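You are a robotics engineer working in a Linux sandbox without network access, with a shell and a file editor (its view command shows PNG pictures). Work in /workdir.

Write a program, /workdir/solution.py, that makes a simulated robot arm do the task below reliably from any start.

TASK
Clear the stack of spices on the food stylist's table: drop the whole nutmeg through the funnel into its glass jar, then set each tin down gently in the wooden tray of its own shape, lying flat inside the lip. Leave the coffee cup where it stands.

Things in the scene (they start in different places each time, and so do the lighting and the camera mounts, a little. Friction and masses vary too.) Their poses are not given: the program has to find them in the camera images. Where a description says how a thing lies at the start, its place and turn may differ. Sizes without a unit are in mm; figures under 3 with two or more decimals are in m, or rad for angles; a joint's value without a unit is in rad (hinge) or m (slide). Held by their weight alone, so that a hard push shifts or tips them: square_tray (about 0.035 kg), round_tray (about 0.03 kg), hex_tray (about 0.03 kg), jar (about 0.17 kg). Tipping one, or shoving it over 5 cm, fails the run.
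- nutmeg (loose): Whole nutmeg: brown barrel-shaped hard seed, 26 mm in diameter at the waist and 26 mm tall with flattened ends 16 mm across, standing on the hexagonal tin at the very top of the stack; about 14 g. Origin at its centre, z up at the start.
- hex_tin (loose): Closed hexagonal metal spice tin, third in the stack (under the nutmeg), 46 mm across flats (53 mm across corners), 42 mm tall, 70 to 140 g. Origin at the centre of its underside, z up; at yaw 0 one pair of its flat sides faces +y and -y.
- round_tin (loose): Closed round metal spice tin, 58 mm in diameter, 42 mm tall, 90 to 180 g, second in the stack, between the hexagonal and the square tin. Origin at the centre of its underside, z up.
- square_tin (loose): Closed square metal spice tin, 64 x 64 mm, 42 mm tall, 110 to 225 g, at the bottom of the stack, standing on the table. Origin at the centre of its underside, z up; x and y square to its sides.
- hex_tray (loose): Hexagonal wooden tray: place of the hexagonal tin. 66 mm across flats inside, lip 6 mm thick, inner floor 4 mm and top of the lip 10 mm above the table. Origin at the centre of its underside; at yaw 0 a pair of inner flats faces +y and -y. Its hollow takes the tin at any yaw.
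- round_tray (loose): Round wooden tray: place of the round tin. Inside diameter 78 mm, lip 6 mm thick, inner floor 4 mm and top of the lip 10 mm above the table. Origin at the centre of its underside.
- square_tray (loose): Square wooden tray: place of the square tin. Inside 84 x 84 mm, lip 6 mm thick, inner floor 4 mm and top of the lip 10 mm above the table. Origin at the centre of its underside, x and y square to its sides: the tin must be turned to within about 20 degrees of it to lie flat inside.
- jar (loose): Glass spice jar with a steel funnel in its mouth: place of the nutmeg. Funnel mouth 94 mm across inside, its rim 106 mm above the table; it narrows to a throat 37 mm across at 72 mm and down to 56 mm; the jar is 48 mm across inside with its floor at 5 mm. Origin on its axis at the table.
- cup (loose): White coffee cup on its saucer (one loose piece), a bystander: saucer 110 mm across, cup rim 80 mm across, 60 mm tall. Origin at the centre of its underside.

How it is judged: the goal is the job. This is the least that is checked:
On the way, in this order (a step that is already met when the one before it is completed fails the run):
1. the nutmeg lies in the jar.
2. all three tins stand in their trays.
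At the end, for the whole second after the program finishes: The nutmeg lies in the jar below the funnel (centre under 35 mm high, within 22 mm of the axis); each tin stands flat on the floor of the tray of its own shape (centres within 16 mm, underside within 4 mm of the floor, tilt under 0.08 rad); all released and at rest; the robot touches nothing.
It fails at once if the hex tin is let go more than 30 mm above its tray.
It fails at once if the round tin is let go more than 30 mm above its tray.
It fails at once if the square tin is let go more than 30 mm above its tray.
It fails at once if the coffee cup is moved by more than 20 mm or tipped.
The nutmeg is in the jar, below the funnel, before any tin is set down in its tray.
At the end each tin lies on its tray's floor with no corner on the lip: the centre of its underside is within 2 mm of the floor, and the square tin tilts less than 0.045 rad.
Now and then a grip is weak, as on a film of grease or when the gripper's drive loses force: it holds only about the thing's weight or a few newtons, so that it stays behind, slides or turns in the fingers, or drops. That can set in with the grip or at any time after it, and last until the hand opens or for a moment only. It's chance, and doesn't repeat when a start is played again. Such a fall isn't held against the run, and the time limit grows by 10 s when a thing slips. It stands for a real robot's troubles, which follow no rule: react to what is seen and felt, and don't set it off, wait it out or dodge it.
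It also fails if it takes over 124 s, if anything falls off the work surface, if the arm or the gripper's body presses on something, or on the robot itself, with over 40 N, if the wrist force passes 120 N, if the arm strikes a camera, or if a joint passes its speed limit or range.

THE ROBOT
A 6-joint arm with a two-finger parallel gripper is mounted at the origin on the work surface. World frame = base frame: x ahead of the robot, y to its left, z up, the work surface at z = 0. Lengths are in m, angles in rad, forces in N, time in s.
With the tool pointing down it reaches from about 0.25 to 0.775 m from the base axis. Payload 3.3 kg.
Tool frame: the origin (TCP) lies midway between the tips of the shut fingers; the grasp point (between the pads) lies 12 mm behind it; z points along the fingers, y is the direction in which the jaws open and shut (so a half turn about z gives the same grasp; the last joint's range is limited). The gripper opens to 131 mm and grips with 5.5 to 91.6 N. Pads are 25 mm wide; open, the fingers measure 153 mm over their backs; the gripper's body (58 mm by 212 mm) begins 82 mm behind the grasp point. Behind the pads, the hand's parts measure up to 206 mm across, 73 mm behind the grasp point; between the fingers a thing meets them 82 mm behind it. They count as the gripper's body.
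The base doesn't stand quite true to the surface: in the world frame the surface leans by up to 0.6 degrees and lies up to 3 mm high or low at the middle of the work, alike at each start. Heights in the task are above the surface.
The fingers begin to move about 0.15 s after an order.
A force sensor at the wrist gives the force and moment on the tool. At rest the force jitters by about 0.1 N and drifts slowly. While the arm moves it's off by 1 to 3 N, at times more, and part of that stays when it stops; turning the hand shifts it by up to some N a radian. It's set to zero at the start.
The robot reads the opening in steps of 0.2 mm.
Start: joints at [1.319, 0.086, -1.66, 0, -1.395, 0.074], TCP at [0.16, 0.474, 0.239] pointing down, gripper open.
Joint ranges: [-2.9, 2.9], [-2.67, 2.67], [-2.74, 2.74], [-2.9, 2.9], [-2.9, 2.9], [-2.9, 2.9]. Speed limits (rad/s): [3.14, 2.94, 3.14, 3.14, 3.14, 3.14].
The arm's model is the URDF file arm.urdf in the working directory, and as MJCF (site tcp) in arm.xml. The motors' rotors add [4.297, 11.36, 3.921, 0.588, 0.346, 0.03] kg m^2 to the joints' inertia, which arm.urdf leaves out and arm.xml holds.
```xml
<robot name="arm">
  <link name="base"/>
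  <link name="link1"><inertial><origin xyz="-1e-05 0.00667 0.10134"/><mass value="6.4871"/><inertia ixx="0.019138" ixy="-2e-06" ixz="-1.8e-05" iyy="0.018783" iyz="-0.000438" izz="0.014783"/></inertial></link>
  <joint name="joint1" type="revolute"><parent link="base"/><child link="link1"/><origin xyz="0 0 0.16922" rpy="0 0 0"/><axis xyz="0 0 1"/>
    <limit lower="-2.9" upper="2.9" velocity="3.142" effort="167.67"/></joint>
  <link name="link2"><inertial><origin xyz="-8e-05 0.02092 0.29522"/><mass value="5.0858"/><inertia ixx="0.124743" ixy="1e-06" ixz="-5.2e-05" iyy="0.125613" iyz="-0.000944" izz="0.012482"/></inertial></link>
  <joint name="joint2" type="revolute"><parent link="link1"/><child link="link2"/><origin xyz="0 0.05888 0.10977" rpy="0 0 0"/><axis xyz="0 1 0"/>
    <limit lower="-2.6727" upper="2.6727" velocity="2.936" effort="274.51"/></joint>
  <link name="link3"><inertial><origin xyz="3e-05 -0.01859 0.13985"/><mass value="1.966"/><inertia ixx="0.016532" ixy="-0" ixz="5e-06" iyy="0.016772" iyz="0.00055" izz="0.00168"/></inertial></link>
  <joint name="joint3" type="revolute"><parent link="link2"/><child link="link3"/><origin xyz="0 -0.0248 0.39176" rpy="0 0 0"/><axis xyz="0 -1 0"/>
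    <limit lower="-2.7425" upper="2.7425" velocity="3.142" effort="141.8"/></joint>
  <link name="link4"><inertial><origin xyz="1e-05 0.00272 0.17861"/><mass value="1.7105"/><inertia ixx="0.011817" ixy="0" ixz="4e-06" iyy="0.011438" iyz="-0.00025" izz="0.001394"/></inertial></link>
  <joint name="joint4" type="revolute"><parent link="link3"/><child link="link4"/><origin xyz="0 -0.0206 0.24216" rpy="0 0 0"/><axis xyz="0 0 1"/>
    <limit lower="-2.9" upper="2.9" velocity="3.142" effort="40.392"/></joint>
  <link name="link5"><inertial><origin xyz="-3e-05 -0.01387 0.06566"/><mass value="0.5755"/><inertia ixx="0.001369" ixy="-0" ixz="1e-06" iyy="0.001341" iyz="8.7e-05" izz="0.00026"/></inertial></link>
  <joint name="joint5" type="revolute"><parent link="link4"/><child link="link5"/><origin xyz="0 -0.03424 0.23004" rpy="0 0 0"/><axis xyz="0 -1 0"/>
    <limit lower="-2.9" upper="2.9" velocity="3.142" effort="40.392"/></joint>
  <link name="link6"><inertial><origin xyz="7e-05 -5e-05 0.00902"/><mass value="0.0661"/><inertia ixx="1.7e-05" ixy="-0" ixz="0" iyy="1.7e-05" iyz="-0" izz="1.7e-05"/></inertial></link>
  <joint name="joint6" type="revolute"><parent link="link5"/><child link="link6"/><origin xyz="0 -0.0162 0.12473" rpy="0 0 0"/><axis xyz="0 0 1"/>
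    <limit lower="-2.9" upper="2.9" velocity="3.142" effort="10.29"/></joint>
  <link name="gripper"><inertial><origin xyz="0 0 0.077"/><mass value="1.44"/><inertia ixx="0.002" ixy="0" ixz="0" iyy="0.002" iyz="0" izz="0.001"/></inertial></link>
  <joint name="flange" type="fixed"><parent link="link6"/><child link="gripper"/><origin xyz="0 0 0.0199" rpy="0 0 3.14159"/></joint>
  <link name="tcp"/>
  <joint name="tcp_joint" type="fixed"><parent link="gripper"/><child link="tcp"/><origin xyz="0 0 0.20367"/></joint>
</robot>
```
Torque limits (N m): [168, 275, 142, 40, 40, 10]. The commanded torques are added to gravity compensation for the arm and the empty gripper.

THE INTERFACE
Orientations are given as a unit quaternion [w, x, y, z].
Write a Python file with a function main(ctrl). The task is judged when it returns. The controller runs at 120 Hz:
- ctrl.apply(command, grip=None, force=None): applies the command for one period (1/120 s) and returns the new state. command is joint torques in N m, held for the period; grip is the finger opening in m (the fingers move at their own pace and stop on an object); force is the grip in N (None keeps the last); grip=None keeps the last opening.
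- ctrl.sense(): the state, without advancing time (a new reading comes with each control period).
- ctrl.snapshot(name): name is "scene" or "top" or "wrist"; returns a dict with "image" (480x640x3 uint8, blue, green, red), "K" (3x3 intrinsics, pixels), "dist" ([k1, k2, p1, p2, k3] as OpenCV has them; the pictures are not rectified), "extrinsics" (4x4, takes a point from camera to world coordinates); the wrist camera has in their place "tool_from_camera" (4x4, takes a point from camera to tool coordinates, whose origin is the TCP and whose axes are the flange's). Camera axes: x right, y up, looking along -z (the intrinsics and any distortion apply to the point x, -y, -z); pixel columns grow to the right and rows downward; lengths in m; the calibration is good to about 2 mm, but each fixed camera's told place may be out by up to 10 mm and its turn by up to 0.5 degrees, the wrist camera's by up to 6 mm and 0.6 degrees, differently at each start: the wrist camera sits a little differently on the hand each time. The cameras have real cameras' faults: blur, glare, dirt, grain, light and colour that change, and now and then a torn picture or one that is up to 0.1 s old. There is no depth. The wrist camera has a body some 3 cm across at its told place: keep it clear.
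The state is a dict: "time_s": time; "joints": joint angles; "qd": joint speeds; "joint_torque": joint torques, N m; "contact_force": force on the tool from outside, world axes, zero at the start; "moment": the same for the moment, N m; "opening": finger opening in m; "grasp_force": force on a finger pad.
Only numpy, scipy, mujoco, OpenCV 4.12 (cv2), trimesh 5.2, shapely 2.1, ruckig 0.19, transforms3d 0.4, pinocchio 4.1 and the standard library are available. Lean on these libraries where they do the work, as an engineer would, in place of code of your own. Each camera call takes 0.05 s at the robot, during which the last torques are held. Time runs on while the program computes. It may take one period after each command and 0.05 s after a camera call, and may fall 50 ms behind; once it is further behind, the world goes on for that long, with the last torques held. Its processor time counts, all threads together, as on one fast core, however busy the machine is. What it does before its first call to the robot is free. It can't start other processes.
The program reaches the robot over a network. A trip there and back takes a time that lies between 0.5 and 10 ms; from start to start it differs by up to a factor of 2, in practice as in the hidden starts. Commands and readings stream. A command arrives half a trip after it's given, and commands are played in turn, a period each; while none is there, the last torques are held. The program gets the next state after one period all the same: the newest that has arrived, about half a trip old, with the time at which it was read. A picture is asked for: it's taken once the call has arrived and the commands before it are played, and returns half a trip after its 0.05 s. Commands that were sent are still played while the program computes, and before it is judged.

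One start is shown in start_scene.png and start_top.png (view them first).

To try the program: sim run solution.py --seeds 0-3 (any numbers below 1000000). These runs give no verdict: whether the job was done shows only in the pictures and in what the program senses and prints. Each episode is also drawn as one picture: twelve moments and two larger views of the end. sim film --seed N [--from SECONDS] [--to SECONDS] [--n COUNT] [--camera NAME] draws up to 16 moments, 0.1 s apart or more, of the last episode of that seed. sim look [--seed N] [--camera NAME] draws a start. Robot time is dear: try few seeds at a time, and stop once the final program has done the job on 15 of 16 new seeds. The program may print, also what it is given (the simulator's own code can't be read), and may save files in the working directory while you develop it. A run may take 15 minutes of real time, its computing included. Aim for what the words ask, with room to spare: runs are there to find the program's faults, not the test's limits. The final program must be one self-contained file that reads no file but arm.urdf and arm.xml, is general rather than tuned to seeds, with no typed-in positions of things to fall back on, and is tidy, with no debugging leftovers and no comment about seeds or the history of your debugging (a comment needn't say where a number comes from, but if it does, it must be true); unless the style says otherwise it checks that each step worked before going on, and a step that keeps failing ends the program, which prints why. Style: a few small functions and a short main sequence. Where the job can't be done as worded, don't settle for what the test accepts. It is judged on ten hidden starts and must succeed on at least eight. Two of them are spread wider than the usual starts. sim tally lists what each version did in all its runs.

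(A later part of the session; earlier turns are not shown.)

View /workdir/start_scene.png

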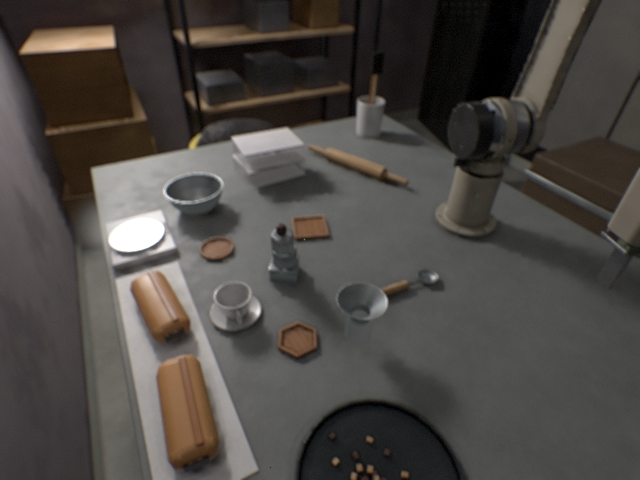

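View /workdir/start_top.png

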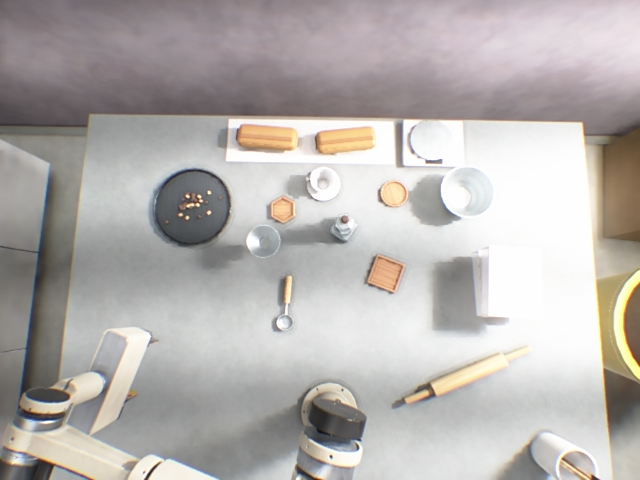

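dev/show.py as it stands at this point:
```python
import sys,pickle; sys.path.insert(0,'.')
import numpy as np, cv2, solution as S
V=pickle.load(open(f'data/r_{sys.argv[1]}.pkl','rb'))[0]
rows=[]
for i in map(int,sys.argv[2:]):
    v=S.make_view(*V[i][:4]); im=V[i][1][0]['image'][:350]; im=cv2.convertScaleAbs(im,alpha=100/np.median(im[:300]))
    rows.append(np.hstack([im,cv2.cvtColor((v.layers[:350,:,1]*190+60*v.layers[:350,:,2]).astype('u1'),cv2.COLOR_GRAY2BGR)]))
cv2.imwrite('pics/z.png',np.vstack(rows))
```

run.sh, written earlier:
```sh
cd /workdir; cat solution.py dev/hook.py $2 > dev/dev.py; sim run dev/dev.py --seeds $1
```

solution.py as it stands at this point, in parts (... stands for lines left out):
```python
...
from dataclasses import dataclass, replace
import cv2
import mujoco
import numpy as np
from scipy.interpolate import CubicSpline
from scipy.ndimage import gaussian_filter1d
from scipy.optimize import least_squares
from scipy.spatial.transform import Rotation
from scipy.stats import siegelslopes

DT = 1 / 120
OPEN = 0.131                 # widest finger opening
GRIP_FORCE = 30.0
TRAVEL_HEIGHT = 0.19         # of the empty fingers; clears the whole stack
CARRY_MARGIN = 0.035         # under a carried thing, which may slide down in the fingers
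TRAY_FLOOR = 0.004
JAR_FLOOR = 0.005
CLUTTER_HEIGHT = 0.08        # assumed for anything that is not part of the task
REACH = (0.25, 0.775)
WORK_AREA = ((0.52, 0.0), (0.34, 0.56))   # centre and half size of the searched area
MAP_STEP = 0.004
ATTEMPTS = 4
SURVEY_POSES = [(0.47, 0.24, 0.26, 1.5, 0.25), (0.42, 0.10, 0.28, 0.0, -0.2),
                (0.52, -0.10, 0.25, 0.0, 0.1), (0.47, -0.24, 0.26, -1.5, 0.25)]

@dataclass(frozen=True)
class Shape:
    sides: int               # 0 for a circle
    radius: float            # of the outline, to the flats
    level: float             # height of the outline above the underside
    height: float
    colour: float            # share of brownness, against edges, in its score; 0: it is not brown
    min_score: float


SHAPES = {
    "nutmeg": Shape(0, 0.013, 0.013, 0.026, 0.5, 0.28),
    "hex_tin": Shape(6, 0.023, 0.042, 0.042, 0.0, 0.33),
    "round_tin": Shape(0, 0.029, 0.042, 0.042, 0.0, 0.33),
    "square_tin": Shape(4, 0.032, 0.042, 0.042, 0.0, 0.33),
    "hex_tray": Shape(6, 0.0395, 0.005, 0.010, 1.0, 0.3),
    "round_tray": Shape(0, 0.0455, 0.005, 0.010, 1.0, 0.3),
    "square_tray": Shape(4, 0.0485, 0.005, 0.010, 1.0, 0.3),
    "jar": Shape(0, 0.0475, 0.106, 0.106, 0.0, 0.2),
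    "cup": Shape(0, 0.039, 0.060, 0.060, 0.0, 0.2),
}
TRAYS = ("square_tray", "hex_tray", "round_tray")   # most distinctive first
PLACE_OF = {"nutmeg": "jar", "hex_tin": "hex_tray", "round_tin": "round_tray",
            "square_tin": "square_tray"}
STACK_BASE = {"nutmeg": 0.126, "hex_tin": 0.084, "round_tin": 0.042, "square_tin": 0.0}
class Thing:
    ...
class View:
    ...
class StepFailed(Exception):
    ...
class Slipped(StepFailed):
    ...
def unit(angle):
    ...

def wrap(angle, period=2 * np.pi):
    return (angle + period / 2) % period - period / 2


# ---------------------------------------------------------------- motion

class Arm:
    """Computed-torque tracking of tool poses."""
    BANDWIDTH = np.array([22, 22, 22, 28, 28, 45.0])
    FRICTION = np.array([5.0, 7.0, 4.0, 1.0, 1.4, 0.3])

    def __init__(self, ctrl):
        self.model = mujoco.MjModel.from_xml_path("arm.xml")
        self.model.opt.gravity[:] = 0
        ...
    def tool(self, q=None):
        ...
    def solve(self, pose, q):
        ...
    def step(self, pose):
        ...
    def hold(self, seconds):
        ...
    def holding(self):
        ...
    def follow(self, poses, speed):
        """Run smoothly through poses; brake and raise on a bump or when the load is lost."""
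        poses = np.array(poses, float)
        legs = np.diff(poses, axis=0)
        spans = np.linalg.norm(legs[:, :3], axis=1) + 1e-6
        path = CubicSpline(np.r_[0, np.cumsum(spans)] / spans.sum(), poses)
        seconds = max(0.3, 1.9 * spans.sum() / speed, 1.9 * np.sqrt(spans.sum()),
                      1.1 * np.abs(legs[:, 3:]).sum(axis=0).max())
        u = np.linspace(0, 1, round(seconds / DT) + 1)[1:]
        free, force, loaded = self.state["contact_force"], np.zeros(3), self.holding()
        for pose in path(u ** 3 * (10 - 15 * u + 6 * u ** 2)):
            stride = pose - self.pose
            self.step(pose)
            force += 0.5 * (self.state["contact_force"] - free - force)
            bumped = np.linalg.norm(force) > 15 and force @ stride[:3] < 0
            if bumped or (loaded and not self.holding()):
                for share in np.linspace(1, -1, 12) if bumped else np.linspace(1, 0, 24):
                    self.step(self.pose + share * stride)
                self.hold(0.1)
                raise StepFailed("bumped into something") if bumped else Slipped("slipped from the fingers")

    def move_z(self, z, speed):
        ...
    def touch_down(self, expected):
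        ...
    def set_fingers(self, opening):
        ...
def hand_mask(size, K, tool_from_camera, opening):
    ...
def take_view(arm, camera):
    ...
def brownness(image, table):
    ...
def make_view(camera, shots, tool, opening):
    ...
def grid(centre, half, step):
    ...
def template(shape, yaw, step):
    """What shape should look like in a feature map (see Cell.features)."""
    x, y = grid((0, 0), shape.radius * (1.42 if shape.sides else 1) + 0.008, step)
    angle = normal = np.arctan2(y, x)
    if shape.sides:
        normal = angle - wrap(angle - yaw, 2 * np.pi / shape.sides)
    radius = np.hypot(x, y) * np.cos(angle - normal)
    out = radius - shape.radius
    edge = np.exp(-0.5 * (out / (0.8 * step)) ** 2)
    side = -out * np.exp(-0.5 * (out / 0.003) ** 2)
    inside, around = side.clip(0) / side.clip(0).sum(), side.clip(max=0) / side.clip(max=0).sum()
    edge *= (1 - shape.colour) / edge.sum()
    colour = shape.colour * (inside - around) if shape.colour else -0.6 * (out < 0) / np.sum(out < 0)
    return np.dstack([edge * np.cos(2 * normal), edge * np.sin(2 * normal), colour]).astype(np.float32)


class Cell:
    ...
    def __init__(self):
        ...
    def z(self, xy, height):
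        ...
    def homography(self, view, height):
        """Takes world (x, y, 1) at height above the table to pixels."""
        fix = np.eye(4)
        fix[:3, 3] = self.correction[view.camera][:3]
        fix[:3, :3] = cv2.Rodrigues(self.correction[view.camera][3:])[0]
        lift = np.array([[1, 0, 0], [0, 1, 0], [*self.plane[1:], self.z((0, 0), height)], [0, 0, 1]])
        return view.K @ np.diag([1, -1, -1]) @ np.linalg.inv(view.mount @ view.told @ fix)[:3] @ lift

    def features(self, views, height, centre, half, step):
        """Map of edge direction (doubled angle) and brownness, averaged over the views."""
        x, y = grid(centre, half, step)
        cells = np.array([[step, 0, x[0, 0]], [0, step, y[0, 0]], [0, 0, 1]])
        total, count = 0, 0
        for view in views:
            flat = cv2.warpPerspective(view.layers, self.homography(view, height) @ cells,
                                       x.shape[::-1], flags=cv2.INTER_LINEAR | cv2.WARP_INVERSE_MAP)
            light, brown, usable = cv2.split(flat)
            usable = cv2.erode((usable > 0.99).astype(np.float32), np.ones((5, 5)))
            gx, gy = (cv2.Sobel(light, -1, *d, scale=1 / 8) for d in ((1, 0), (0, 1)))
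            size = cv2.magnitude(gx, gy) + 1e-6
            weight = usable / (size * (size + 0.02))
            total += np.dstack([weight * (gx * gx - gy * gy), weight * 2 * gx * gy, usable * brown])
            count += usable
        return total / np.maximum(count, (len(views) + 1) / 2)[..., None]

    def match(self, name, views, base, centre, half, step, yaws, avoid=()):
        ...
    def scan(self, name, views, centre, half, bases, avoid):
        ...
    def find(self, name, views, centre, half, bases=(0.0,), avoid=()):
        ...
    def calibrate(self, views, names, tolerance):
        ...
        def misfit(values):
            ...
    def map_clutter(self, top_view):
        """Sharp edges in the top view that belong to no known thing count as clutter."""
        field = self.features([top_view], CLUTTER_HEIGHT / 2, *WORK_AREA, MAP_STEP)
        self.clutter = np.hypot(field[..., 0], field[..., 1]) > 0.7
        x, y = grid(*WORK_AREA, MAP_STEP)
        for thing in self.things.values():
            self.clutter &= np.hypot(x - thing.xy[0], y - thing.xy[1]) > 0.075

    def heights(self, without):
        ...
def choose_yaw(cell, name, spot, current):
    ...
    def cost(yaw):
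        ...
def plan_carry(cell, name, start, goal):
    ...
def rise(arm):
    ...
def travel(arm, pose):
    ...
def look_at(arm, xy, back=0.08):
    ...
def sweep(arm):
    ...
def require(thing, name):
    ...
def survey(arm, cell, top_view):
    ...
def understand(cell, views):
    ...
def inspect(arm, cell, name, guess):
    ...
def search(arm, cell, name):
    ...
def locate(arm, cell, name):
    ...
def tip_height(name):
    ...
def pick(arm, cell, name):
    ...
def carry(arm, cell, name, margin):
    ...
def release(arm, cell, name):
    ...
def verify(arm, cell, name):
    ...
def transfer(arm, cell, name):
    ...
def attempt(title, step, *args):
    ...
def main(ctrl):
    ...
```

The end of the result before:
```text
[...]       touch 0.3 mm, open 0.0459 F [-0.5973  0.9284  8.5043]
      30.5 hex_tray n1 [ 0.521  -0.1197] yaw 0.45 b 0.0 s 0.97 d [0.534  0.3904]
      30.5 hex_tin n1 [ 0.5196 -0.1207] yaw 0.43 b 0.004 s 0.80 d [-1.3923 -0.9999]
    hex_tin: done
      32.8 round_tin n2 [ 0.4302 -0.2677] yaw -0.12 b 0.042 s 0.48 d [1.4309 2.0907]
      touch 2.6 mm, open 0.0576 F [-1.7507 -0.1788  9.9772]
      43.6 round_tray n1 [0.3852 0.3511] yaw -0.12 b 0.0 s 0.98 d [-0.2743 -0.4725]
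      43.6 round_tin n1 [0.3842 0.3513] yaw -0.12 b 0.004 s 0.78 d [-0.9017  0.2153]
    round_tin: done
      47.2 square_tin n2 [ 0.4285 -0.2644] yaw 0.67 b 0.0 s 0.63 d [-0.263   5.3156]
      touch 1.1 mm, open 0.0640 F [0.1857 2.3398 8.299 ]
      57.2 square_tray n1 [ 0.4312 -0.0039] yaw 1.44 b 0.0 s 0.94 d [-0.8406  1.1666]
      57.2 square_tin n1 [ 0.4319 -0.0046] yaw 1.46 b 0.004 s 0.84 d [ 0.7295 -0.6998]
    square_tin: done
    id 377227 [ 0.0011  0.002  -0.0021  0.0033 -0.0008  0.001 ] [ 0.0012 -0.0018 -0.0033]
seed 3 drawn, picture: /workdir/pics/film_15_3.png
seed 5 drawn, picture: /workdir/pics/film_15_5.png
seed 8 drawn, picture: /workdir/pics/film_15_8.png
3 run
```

```bash
cd /workdir; python3 dev/show.py 355252 11 12 13; python3 - <<'E'
import pickle,numpy as np
np.set_printoptions(precision=4,suppress=True,linewidth=170)
L=pickle.load(open(f'data/r_355252.pkl','rb'))[1]
for r in L[(L[:,0]>35)&(L[:,0]<40.3)][::10]: print(r[[0,1,2,3,4,12,13,14,15,16,17]])
v=np.abs(np.diff(L[:,6:12],axis=0)/np.diff(L[:,0])[:,None]); i=np.unravel_index(v.argmax(),v.shape); print(v.max(),i,L[i[0],:6])
E
```

View /workdir/pics/z.png

```text
[35.0083  0.4157 -0.1666  0.0685  0.4036  0.7591  0.32   -1.7003  0.082   0.      0.082 ]
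[35.0917  0.4157 -0.1666  0.0606  0.4036 -0.0035  0.2184 -1.8664  0.082   0.      0.082 ]
[35.175   0.4157 -0.1666  0.0575  0.4036  0.4242  0.0359 -0.9465  0.082   0.      0.082 ]
[35.2583  0.4157 -0.1666  0.0572  0.4036  0.4739 -0.3448  0.3119  0.082   0.      0.    ]
[35.3417  0.4157 -0.1666  0.0572  0.4036  0.2109 -0.2407  0.0042  0.082   0.      0.    ]
[35.425   0.4157 -0.1666  0.0572  0.4036  0.261  -0.1225  0.0439  0.0804  0.      0.    ]
[35.5083  0.4157 -0.1666  0.0572  0.4036  0.3254 -0.1787  0.0235  0.0658  0.      0.    ]
[35.5917  0.4157 -0.1666  0.0572  0.4036  0.4075 -0.3481 -0.5069  0.0576 29.9989  0.    ]
[35.675   0.4157 -0.1666  0.0572  0.4036  0.312  -0.1634 -0.319   0.0576 29.9992  0.    ]
[35.7583  0.4157 -0.1666  0.0584  0.4036  0.4192 -0.2892 -3.1574  0.0576 29.998   0.    ]
[35.8417  0.4157 -0.1666  0.0669  0.4036  0.6548 -0.6745 -2.9477  0.0576 29.9976  0.    ]
[35.925   0.4157 -0.1666  0.0821  0.4036 -0.0163  0.2653 -1.0849  0.0576 29.9983  0.    ]
[36.0083  0.4157 -0.1666  0.0969  0.4036  0.6371 -0.0019  0.3965  0.0576 29.9975  0.    ]
[36.0917  0.4157 -0.1666  0.1046  0.4036  0.5303  0.0381  0.5392  0.0576 29.9979  0.    ]
[36.175   0.4157 -0.1666  0.1054  0.4035  0.0746  0.1342 -1.5889  0.0576 29.9977  0.    ]
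[36.2583  0.4157 -0.1656  0.1057  0.3965  0.6909 -0.7905 -1.5716  0.0576 29.9961  0.    ]
[36.3417  0.4154 -0.1617  0.1072  0.3688  0.1822 -1.0465 -1.1283  0.0576 29.9961  0.    ]
[36.425   0.4151 -0.1541  0.1107  0.3135  1.1001 -1.0403 -2.3194  0.0576 29.9939  0.    ]
[36.5083  0.4155 -0.143   0.1169  0.2296 -0.4822 -0.4605 -1.3368  0.0576 29.9909  0.    ]
[36.5917  0.4174 -0.1286  0.1243  0.1145 -0.9721 -2.036   1.4768  0.0576 29.9854  0.    ]
[36.675   0.4226 -0.111   0.1283 -0.0363 -0.7532 -1.6915 -0.4231  0.0576 29.9787  0.    ]
[36.7583  0.4315 -0.0937  0.1248 -0.1991 -1.1364  0.6573  0.2847  0.0576 29.9797  0.    ]
[36.8417  0.4419 -0.0802  0.116  -0.3393 -0.6433  0.2719 -1.2508  0.0576 29.9864  0.    ]
[36.925   0.4521 -0.0704  0.1067 -0.452   0.6028 -0.2218 -1.0445  0.0577 17.2728  0.    ]
[37.0083  0.4612 -0.0633  0.0996 -0.5395  1.2087  0.3823 -0.6776  0.0577  9.593   0.    ]
[37.0917  0.468  -0.0587  0.0954 -0.6001  1.2823  0.2182 -2.1848  0.0576 29.9991  0.    ]
[37.175   0.472  -0.0563  0.0936 -0.633   0.9725  0.0406 -1.5077  0.0576 30.0001  0.    ]
[37.2583  0.4732 -0.0556  0.0931 -0.6432  0.4402 -0.36   -0.706   0.0576 30.0004  0.    ]
[37.3417  0.4733 -0.0556  0.0927 -0.6436 -1.0735 -0.2359  0.234   0.0576 29.9999  0.    ]
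[37.425   0.4733 -0.0556  0.0865 -0.6436  0.7699 -0.4011  1.6379  0.0576 29.9999  0.    ]
[37.5083  0.4733 -0.0556  0.0724 -0.6436  0.8774 -0.7892  0.5097  0.0576 29.9999  0.    ]
[37.5917  0.4733 -0.0556  0.057  -0.6436 -0.2069 -0.474  -2.9037  0.0576 29.9999  0.    ]
[37.675   0.4733 -0.0556  0.0481 -0.6436 -0.3627 -0.0013 -3.1954  0.0576 30.0004  0.    ]
[37.7583  0.4733 -0.0556  0.0469 -0.6436  0.4673 -0.2972 -0.7245  0.0576 30.0002  0.    ]
[37.8417  0.4733 -0.0556  0.0469 -0.6436  0.5042 -0.499  -1.032   0.0576 29.9999  0.    ]
[37.925   0.4733 -0.0556  0.0454 -0.6436  0.6149  0.2284 -1.668   0.0576 29.9999  0.    ]
[38.0083  0.4733 -0.0556  0.0434 -0.6436  0.1359  0.0022 -1.0093  0.0576 30.      0.    ]
[38.0917  0.4733 -0.0556  0.0413 -0.6436  0.1804 -0.0566 -1.4417  0.0576 30.      0.    ]
[38.175   0.4733 -0.0556  0.0392 -0.6436  0.1115 -0.2663 -1.3282  0.0576 29.9996  0.    ]
[38.2583  0.4733 -0.0556  0.0371 -0.6436  0.4514 -0.5643 -0.7058  0.0576 29.9999  0.    ]
[38.3417  0.4733 -0.0556  0.035  -0.6436  1.0428 -0.5975 -1.2135  0.0576 30.0003  0.    ]
[38.425   0.4733 -0.0556  0.0329 -0.6436  0.4856 -0.4359 -1.3157  0.0576 30.0003  0.    ]
[38.5083  0.4733 -0.0556  0.0309 -0.6436  0.4567 -0.5697 -1.2259  0.0576 30.0003  0.    ]
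[38.5917  0.4733 -0.0556  0.0289 -0.6436  0.4834 -0.7893 -1.1065  0.0576 30.0001  0.    ]
[38.675   0.4733 -0.0556  0.0272 -0.6436  0.0946 -0.4754 -1.1143  0.0576 30.0002  0.    ]
[38.7583  0.4733 -0.0556  0.0259 -0.6436 -0.1913 -0.2235  0.9227  0.0576 30.0004  0.    ]
[38.8417  0.4733 -0.0556  0.0253 -0.6436 -1.5252  2.0761 20.0377  0.0576 30.0107  0.    ]
[38.925   0.4733 -0.0556  0.0253 -0.6436 -1.7368  2.2202 20.0901  0.0576 30.0106  0.074 ]
[39.0083  0.4733 -0.0556  0.0253 -0.6436 -1.3893  2.2648 20.2243  0.0576 30.0106  0.074 ]
[39.0917  0.4733 -0.0556  0.0253 -0.6436  0.7698 -0.5097  0.0567  0.0669  0.      0.074 ]
[39.175   0.4733 -0.0556  0.0253 -0.6436  0.4555 -0.4457  0.1345  0.0728  0.      0.074 ]
[39.2583  0.4733 -0.0556  0.0253 -0.6436  0.5769 -0.4974  0.0989  0.0738  0.      0.074 ]
[39.3417  0.4733 -0.0556  0.0253 -0.6436  0.2663 -0.2064 -0.0283  0.074   0.      0.074 ]
[39.425   0.4733 -0.0556  0.0253 -0.6436  0.3125 -0.3389  0.2269  0.074   0.      0.074 ]
[39.5083  0.4733 -0.0556  0.0281 -0.6436  1.4703 -0.5413 -1.7154  0.074   0.      0.074 ]
[39.5917  0.4733 -0.0556  0.0397 -0.6436  1.5391  0.4635 -1.4014  0.074   0.      0.074 ]
[39.675   0.4733 -0.0556  0.0616 -0.6436  0.1663  2.1365 -1.0418  0.074   0.      0.074 ]
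[39.7583  0.4733 -0.0556  0.0913 -0.6436 -0.2331 -0.9128 -1.1316  0.074   0.      0.074 ]
[39.8417  0.4733 -0.0556  0.1239 -0.6436 -0.2726  0.4501  0.2506  0.074   0.      0.074 ]
[39.925   0.4733 -0.0556  0.1537 -0.6436  0.4945 -0.3544  3.0876  0.074   0.      0.074 ]
[40.0083  0.4733 -0.0556  0.1756 -0.6436 -1.0894  0.7052  3.1078  0.074   0.      0.074 ]
[40.0917  0.4733 -0.0556  0.1872 -0.6436  0.5313 -1.1171  1.8799  0.074   0.      0.074 ]
[40.175   0.4733 -0.0556  0.19   -0.6436  0.4198 -0.2431  1.1158  0.074   0.      0.074 ]
[40.2583  0.4723 -0.0548  0.19   -0.6436  2.4058 -2.0168  0.1186  0.074   0.      0.131 ]
2.522439423592998 (np.int64(3844), np.int64(5)) [36.7     0.4249 -0.1055  0.128  -0.0858  0.    ]
```

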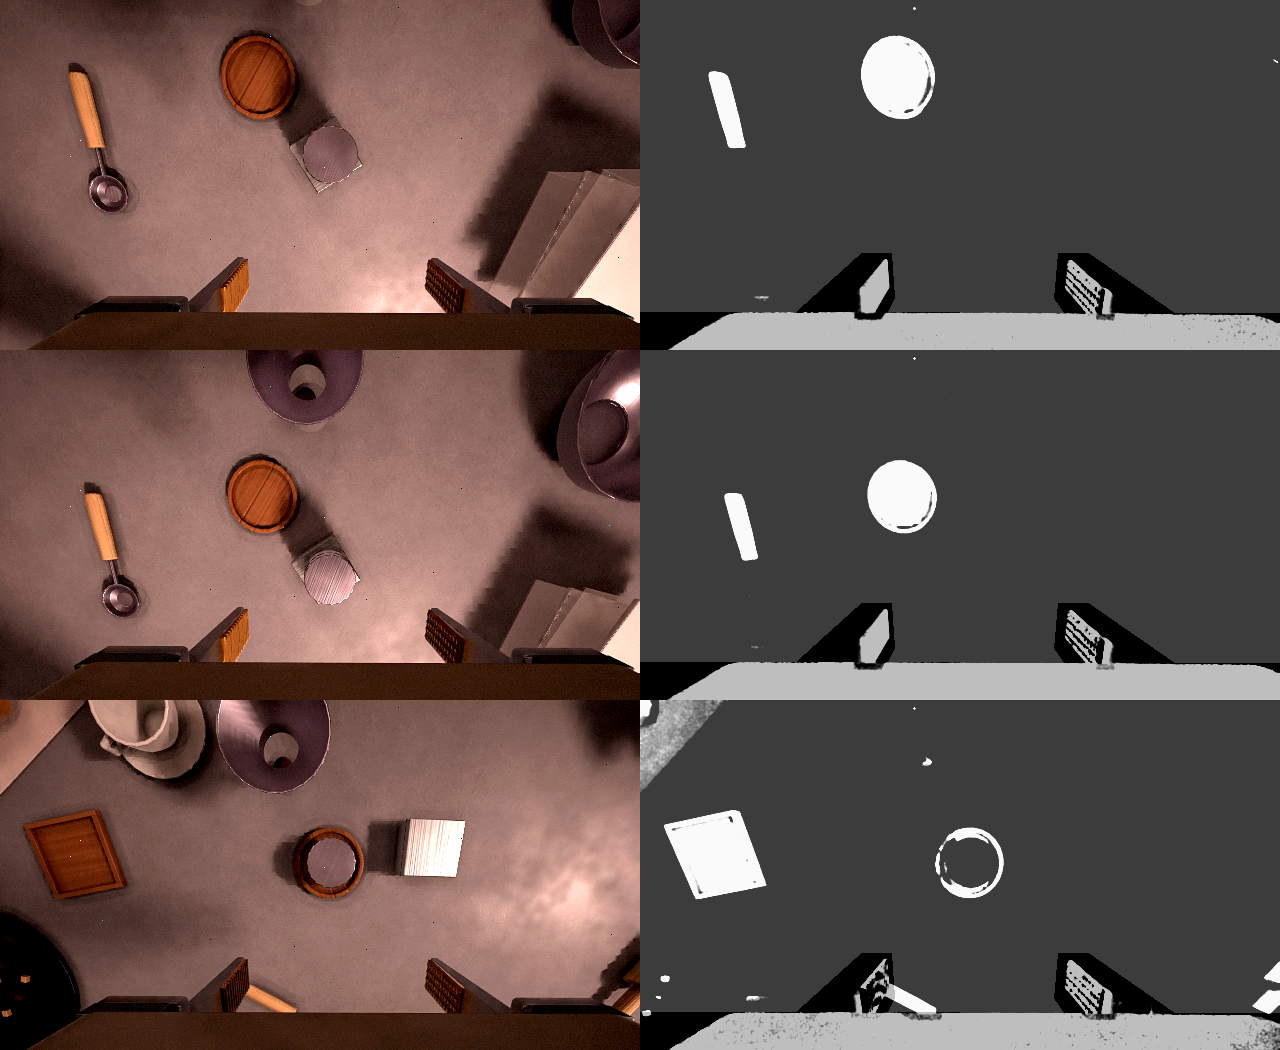

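```bash
cd /workdir; cat > dev/off6.py <<'E'
import sys,pickle,time,glob; sys.path.insert(0,'.')
import numpy as np, cv2, solution as S
a=[];b=[]
for f in sorted(glob.glob('data/r_*')):
    V,L,corr,plane,F=pickle.load(open(f,'rb'))
    c=S.Cell(); c.correction=corr;c.plane=plane
    v=S.make_view(*V[0][:4]); st=S.MAP_STEP
    x,y=S.grid(*S.WORK_AREA,st); cells=np.array([[st,0,x[0,0]],[0,st,y[0,0]],[0,0,1]])
    l=cv2.warpPerspective(v.layers,c.homography(v,0.04)@cells,x.shape[::-1],flags=cv2.INTER_LINEAR|cv2.WARP_INVERSE_MAP)[...,0]
    d=np.abs(cv2.GaussianBlur(l,(0,0),0.7)-cv2.GaussianBlur(l,(0,0),1.4))
    lut=np.array([[0,0,0],[0,0,0],[255,0,0],[0,200,0],[0,255,255],[0,0,255],[255,255,255]],'u1')
    a.append(lut[(d/0.01).clip(0,6).astype(int)]); b.append(cv2.cvtColor(((l-np.median(l))*130+128).clip(0,255).astype('u1'),8))
    for i,n,r in F:
        if i>4 and r and n.endswith('tin') and r['base']!=0.004 and np.linalg.norm(V[i][2][:2,3]-r['xy'])<0.02:
            vs=[S.make_view(*V[j][:4]) for j in (i-1,i)]; order=['hex_tin','round_tin','square_tin']; s=''
            for m in order[:order.index(n)+1]:
                bb=S.STACK_BASE[m]; t=c.scan(m,vs,r['xy'],0.03,[bb],[]); t=c.match(m,vs,bb,t.xy,0.006,0.001,t.yaw+np.linspace(-.12,.12,13)); s+=f' {m} {t.score:.2f}'
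            print(f,n,':',s)
cv2.imwrite('pics/z.png',cv2.resize(np.vstack([np.hstack(a),np.hstack(b)]),None,fx=1.2,fy=1.2,interpolation=0))
E
python3 dev/off6.py
```

View /workdir/pics/z.png

```text
data/r_355252.pkl hex_tin :  hex_tin 0.62
data/r_355252.pkl round_tin :  hex_tin 0.20 round_tin 0.38
data/r_355252.pkl square_tin :  hex_tin 0.24 round_tin 0.28 square_tin 0.65
data/r_370864.pkl hex_tin :  hex_tin 0.63
data/r_370864.pkl round_tin :  hex_tin 0.24 round_tin 0.48
data/r_370864.pkl square_tin :  hex_tin 0.21 round_tin 0.22 square_tin 0.73
data/r_377227.pkl hex_tin :  hex_tin 0.54
data/r_377227.pkl round_tin :  hex_tin 0.21 round_tin 0.48
data/r_377227.pkl square_tin :  hex_tin 0.18 round_tin 0.23 square_tin 0.64
```

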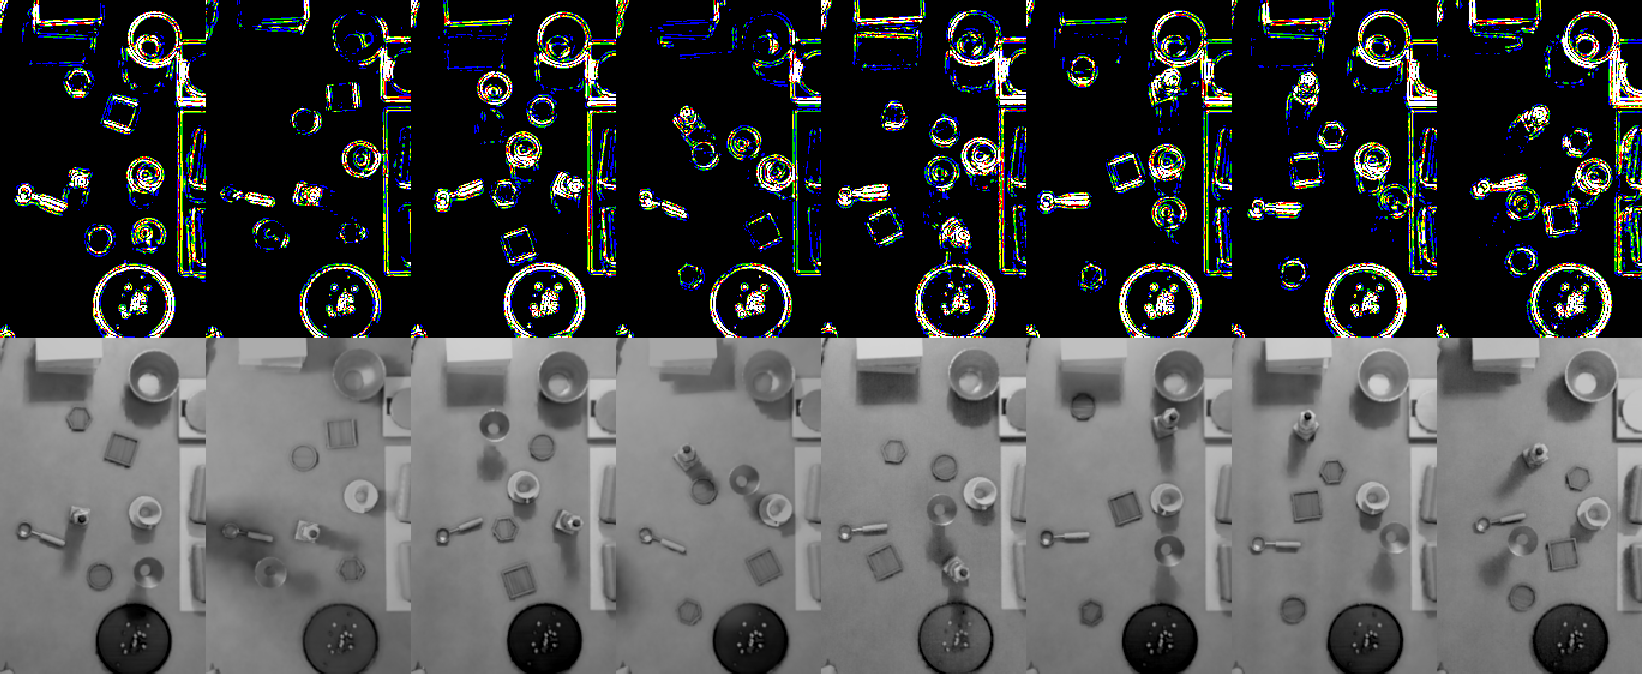

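```bash
cd /workdir; python3 - <<'E'
s=open('solution.py').read()
def rep(a,b):
    global s
    assert s.count(a)==1,a
    s=s.replace(a,b)
s=s.replace("0.042, 0.042, 0.0, 0.33)","0.042, 0.042, -0.6, 0.28)")
rep("    colour: float            # share of brownness, against edges, in its score; 0: it is not brown","    colour: float            # weight of brownness in its score; negative if it must not be brown")
rep("""    edge *= (1 - shape.colour) / edge.sum()
    colour = shape.colour * (inside - around) if shape.colour else -0.6 * (out < 0) / np.sum(out < 0)
""","""    edge *= min(1 - shape.colour, 1) / edge.sum()
    colour = shape.colour * (inside - around if shape.colour > 0 else (out < 0) / np.sum(out < 0))
""")
a=s.index('    def features'); b=s.index('            usable = cv2.erode')
s=s[:a]+'''    def flatten(self, view, height, centre, half, step):
        """A view's layers as a map of the plane at height."""
        x, y = grid(centre, half, step)
        cells = np.array([[step, 0, x[0, 0]], [0, step, y[0, 0]], [0, 0, 1]])
        return cv2.split(cv2.warpPerspective(view.layers, self.homography(view, height) @ cells, x.shape[::-1],
                                             flags=cv2.INTER_LINEAR | cv2.WARP_INVERSE_MAP))

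    def features(self, views, height, centre, half, step):
        """Map of edge direction (doubled angle) and brownness, averaged over the views."""
        total, count = 0, 0
        for view in views:
            light, brown, usable = self.flatten(view, height, centre, half, step)
'''+s[b:]
rep('''        field = self.features([top_view], CLUTTER_HEIGHT / 2, *WORK_AREA, MAP_STEP)
        self.clutter = np.hypot(field[..., 0], field[..., 1]) > 0.7
''','''        light = self.flatten(top_view, CLUTTER_HEIGHT / 2, *WORK_AREA, MAP_STEP)[0]
        self.clutter = np.abs(cv2.GaussianBlur(light, (0, 0), 0.7) - cv2.GaussianBlur(light, (0, 0), 1.4)) > 0.03
''')
a=s.index('        poses = np.array(poses, float)'); b=s.index('        free, force, loaded')
s=s[:a]+s[b:]
rep("for pose in path(u ** 3 * (10 - 15 * u + 6 * u ** 2)):","for pose in trajectory(poses, speed):")
rep('''class Arm:
''','''def trajectory(poses, speed):
    """One pose per period along a spline through poses, from rest to rest."""
    spans = np.linalg.norm(np.diff(poses, axis=0) * [1, 1, 1, 0.05, 0.05], axis=1) + 1e-6
    spline = CubicSpline(np.r_[0, np.cumsum(spans)] / spans.sum(), poses)

    def sample(count):
        u = np.linspace(0, 1, count + 1)
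        return spline(u ** 3 * (10 - 15 * u + 6 * u ** 2))

    draft = sample(30)
    bearing = np.arctan2(draft[:, 1], draft[:, 0])
    turns = np.c_[bearing, draft[:, 3] - bearing, draft[:, 4]]   # about joints 1, 6 and 5
    seconds = max(0.3, 30 * np.linalg.norm(np.diff(draft[:, :3], axis=0), axis=1).max() / speed,
                  30 * np.sqrt(np.linalg.norm(np.diff(draft[:, :3], 2, axis=0), axis=1).max() / MAX_ACCELERATION),
                  30 * np.abs(np.diff(turns, axis=0)).max() / MAX_TURN_RATE)
    return sample(round(seconds / DT))[1:]


class Arm:
''')
rep("GRIP_FORCE = 30.0\n","GRIP_FORCE = 30.0\nMAX_ACCELERATION = 1.6\nMAX_TURN_RATE = 1.8\n")
open('solution.py','w').write(s)
E
cat > dev/inject.py <<'E'

# ---- fault injection: open the fingers briefly part way through the first carry of some things
_inj={'at':None,'done':set()}
_carry=carry
def carry(arm,cell,name,margin):
    rng=np.random.default_rng(int(abs(cell.things['jar'].xy[1])*200)+len(name))
    if name in _WHICH and name not in _inj['done']:
        _inj['done'].add(name); _inj['at']=arm.state['time_s']+rng.uniform(0.8,2.4); _inj['w']=arm.state['opening']+0.004; _inj['p']=1
    _carry(arm,cell,name,margin)
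class _P:
    def __init__(s,c): s.c=c; s.sense=c.sense; s.snapshot=c.snapshot
    def apply(s,t,grip=None,force=None):
        now=s.c.sense()['time_s']
        if _inj['at'] and _inj['at']<now<_inj['at']+0.25:
            grip=_inj['w']
            if _inj['p']: _inj['p']=0; print(f'INJECT {now:.1f}',_A[0].pose)
        return s.c.apply(t,grip=grip,force=force)
_m2=main
def main(ctrl): _m2(_P(ctrl))
E
(cat dev/inject.py; echo "_WHICH=('nutmeg','hex_tin')") > dev/i1.py; bash dev/run.sh 9-11 dev/i1.py
```

```text
seed 9: stopped at 79.82 s: the program stopped with an error, or used up its computing time (79.82 s, 3.13 s of it while the program computed)
  peaks (forces smoothed over 0.04 s; joint_speed as a share of its limit): {'wrist_N': 8.96, 'joint_speed': 0.58}
  printed:
    Traceback (most recent call last):
      File "/workdir/dev/dev.py", line 694, in main
        def main(ctrl): _m2(_P(ctrl))
                        ~~~^^^^^^^^^^
      File "/workdir/dev/dev.py", line 675, in main
        _pk.dump((_V,np.array(_L),c.correction,c.plane,[(i,n,r and vars(r)) for i,n,r in _F]),open(f'data/r_{k}.pkl','wb'))
        ~~~~~~~~^^^^^^^^^^^^^^^^^^^^^^^^^^^^^^^^^^^^^^^^^^^^^^^^^^^^^^^^^^^^^^^^^^^^^^^^^^^^^^^^^^^^^^^^^^^^^^^^^^^^^^^^^^^
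    OSError: [Errno 27] File too large
    survey: done
      11.5 nutmeg n2 [ 0.4262 -0.0866] yaw -0.12 b 0.126 s 0.68 d [0.3188 1.1829]
    INJECT 14.7 [ 0.4007 -0.2076  0.0996 -1.429   0.    ]
      17.0 jar n1 [ 0.3997 -0.2079] yaw -0.12 b 0.0 s 0.76 d [-1.0063 -0.3104]
      17.0 nutmeg n1 [ 0.3973 -0.2084] yaw -0.12 b 0.005 s 0.75 d [-2.4703 -0.4517]
    nutmeg: done
      19.1 hex_tin n2 [ 0.4267 -0.086 ] yaw 0.21 b 0.084 s 0.59 d [0.8103 1.8004]
    INJECT 21.9 [ 0.4883  0.0322  0.1228 -0.8451  0.    ]
    hex_tin: slipped from the fingers
      24.7 hex_tray n1 [0.4578 0.3048] yaw 0.81 b 0.0 s 0.98 d [-1.0632  0.2464]
      24.7 hex_tin n1 None
    hex_tin: it is not in its tray
      27.5 hex_tin n2 [ 0.4401 -0.0852] yaw 0.77 b 0.084 s 0.30 d [13.3479  0.7957]
    hex_tin: the fingers shut to 0.000 m, not 0.046 m
      40.2 hex_tin n2 [0.511  0.0811] yaw -0.02 b 0.0 s 0.59 d [0.5958 0.1035]
      touch -0.1 mm, open 0.0459 F [-2.1758  0.2045  8.5699]
      49.4 hex_tray n1 [0.4579 0.3043] yaw 0.81 b 0.0 s 0.97 d [ 0.1157 -0.4841]
      49.4 hex_tin n1 [0.4572 0.3034] yaw 0.79 b 0.004 s 0.74 d [-0.6865 -0.8504]
    hex_tin: done
      52.2 round_tin n2 [ 0.428  -0.0862] yaw -0.12 b 0.042 s 0.52 d [2.0702 1.58  ]
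    round_tin: slipped from the fingers
      56.1 round_tray n1 [ 0.5441 -0.1058] yaw -0.12 b 0.0 s 0.96 d [ 0.4042 -0.2902]
      56.1 round_tin n1 None
    round_tin: it is not in its tray
      58.1 round_tin n2 [ 0.4283 -0.0874] yaw -0.12 b 0.042 s 0.55 d [ 0.2782 -1.177 ]
      touch -0.7 mm, open 0.0576 F [-1.4367  1.2784  8.2687]
      66.0 round_tray n1 [ 0.5435 -0.1058] yaw -0.12 b 0.0 s 0.91 d [-0.6012  0.0443]
      66.0 round_tin n1 [ 0.5438 -0.1074] yaw -0.12 b 0.004 s 0.64 d [ 0.2718 -1.6162]
    round_tin: done
      68.1 square_tin n2 [ 0.4306 -0.0881] yaw 0.19 b 0.0 s 0.63 d [ 4.6522 -0.2386]
      touch -2.4 mm, open 0.0640 F [-1.5812 -0.3858  4.8745]
      79.4 square_tray n1 [0.7012 0.0844] yaw 0.41 b 0.0 s 0.94 d [-0.8941  1.7428]
      79.4 square_tin n1 [0.7007 0.0834] yaw 0.41 b 0.004 s 0.80 d [-0.4183 -0.9562]
    square_tin: done
    id 358316 [-0.0012  0.0004 -0.0043 -0.0012  0.0027 -0.0032] [0.0023 0.0003 0.0035]
seed 10: stopped at 78.78 s: the program stopped with an error, or used up its computing time (78.78 s, 2.92 s of it while the program computed)
  peaks (forces smoothed over 0.04 s; joint_speed as a share of its limit): {'wrist_N': 38.15, 'joint_speed': 0.58}
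  printed:
    Traceback (most recent call last):
      File "/workdir/dev/dev.py", line 694, in main
        def main(ctrl): _m2(_P(ctrl))
                        ~~~^^^^^^^^^^
      File "/workdir/dev/dev.py", line 675, in main
        _pk.dump((_V,np.array(_L),c.correction,c.plane,[(i,n,r and vars(r)) for i,n,r in _F]),open(f'data/r_{k}.pkl','wb'))
        ~~~~~~~~^^^^^^^^^^^^^^^^^^^^^^^^^^^^^^^^^^^^^^^^^^^^^^^^^^^^^^^^^^^^^^^^^^^^^^^^^^^^^^^^^^^^^^^^^^^^^^^^^^^^^^^^^^^
    OSError: [Errno 27] File too large
    survey: done
      11.3 nutmeg n2 [ 0.5413 -0.218 ] yaw -0.12 b 0.126 s 0.73 d [-0.328   0.7286]
    INJECT 13.3 [ 0.5348 -0.2104  0.1683 -1.429   0.    ]
    nutmeg: slipped from the fingers
      16.2 jar n1 [0.6595 0.144 ] yaw -0.12 b 0.0 s 0.74 d [-0.6443  0.7852]
      16.2 nutmeg n1 None
    nutmeg: it is not in the jar
      18.8 nutmeg n2 None
      27.7 nutmeg n2 [ 0.3446 -0.0767] yaw -0.12 b 0.0 s 0.80 d [ 0.0337 -0.8854]
      35.4 jar n1 [0.6605 0.1429] yaw -0.12 b 0.0 s 0.73 d [ 0.9235 -1.0683]
      35.4 nutmeg n1 [0.6599 0.1437] yaw -0.12 b 0.005 s 0.68 d [-0.5285  0.7549]
    nutmeg: done
      38.0 hex_tin n2 [ 0.5407 -0.2164] yaw 0.67 b 0.084 s 0.55 d [-0.923   2.3595]
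    INJECT 40.8 [ 0.5225 -0.363   0.0884  0.4327  0.    ]
      touch 29.0 mm, open 0.0254 F [-5.4046  6.2431 37.421 ]
      43.7 hex_tray n1 [ 0.5334 -0.3647] yaw 0.88 b 0.0 s 0.72 d [10.899  -1.6868]
      43.7 hex_tin n1 [ 0.5434 -0.3527] yaw 0.61 b 0.004 s 0.66 d [10.0768 11.9927]
    hex_tin: it is not clear of the tray's lip
      45.5 hex_tin n2 [ 0.5435 -0.3521] yaw 0.63 b 0.004 s 0.62 d [0.0604 0.552 ]
      touch -0.0 mm, open 0.0459 F [-0.1227  0.404   4.5561]
      53.8 hex_tray n1 [ 0.5333 -0.3647] yaw 0.88 b 0.0 s 0.98 d [-0.0938 -0.0259]
      53.8 hex_tin n1 [ 0.5373 -0.3643] yaw 0.88 b 0.004 s 0.72 d [4.0308 0.3588]
    hex_tin: done
      56.0 round_tin n2 [ 0.5427 -0.2173] yaw -0.12 b 0.042 s 0.42 d [1.0715 1.4641]
      touch 0.1 mm, open 0.0576 F [-0.9128 -0.439   7.9337]
      64.4 round_tray n1 [ 0.58   -0.0305] yaw -0.12 b 0.0 s 0.97 d [ 0.3707 -0.4031]
      64.4 round_tin n1 [ 0.5789 -0.0311] yaw -0.12 b 0.004 s 0.65 d [-1.0978 -0.6501]
    round_tin: done
      66.6 square_tin n2 [ 0.5453 -0.2163] yaw 1.20 b 0.0 s 0.63 d [3.6543 2.4355]
      touch 0.4 mm, open 0.0640 F [-0.9135  0.1821  8.273 ]
      78.4 square_tray n1 [0.4151 0.2844] yaw 0.33 b 0.0 s 0.98 d [0.0157 0.0952]
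      78.4 square_tin n1 [0.4155 0.2838] yaw 0.33 b 0.004 s 0.82 d [ 0.3978 -0.6439]
    square_tin: done
    id 382560 [ 0.0044  0.002   0.0018  0.0042 -0.0021 -0.0066] [ 0.0005 -0.0061  0.0005]
seed 11: ran (58.83 s, 2.73 s of it while the program computed)
  peaks (forces smoothed over 0.04 s; joint_speed as a share of its limit): {'wrist_N': 5.03, 'joint_speed': 0.57}
  printed:
    survey: done
      11.6 nutmeg n2 [0.5939 0.1038] yaw -0.12 b 0.126 s 0.63 d [0.2165 0.7884]
    INJECT 14.9 [ 0.4438  0.1128  0.0987 -1.1672  0.    ]
      17.3 jar n1 [0.443  0.1128] yaw -0.12 b 0.0 s 0.70 d [-0.7916  0.0317]
      17.3 nutmeg n1 [0.4426 0.1108] yaw -0.12 b 0.005 s 0.60 d [-0.3854 -2.0066]
    nutmeg: done
      19.4 hex_tin n2 [0.5963 0.1005] yaw 0.69 b 0.084 s 0.53 d [ 2.5908 -2.568 ]
    INJECT 21.7 [ 0.5917  0.1175  0.1338 -0.6199  0.    ]
    hex_tin: slipped from the fingers
      24.1 hex_tray n1 None
    hex_tin: cannot find the hex_tray
      26.3 hex_tin n2 [0.604  0.1092] yaw 0.96 b 0.084 s 0.29 d [7.7162 8.7137]
    hex_tin: the fingers shut to 0.000 m, not 0.046 m
      39.3 hex_tin n2 [0.5357 0.2285] yaw 0.77 b 0.0 s 0.67 d [-0.391   2.7411]
      touch 5.0 mm, open 0.0459 F [-0.3867 -1.274   5.0768]
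      48.0 hex_tray n1 None
    hex_tin: cannot find the hex_tray
      49.8 hex_tin n2 [0.5607 0.2338] yaw 0.85 b 0.0 s 0.50 d [25.0357  5.2381]
      touch -0.2 mm, open 0.0489 F [ 0.123  -0.5372  3.2115]
      57.1 hex_tray n1 None
    hex_tin: cannot find the hex_tray
    Giving up: hex_tin failed 4 times
    id 350239 [-0.0015  0.0042  0.0003  0.0034  0.0042 -0.0017] [0.0003 0.0005 0.0039]
seed 9 drawn, picture: /workdir/pics/film_18_9.png
seed 10 drawn, picture: /workdir/pics/film_18_10.png
seed 11 drawn, picture: /workdir/pics/film_18_11.png
3 run
```

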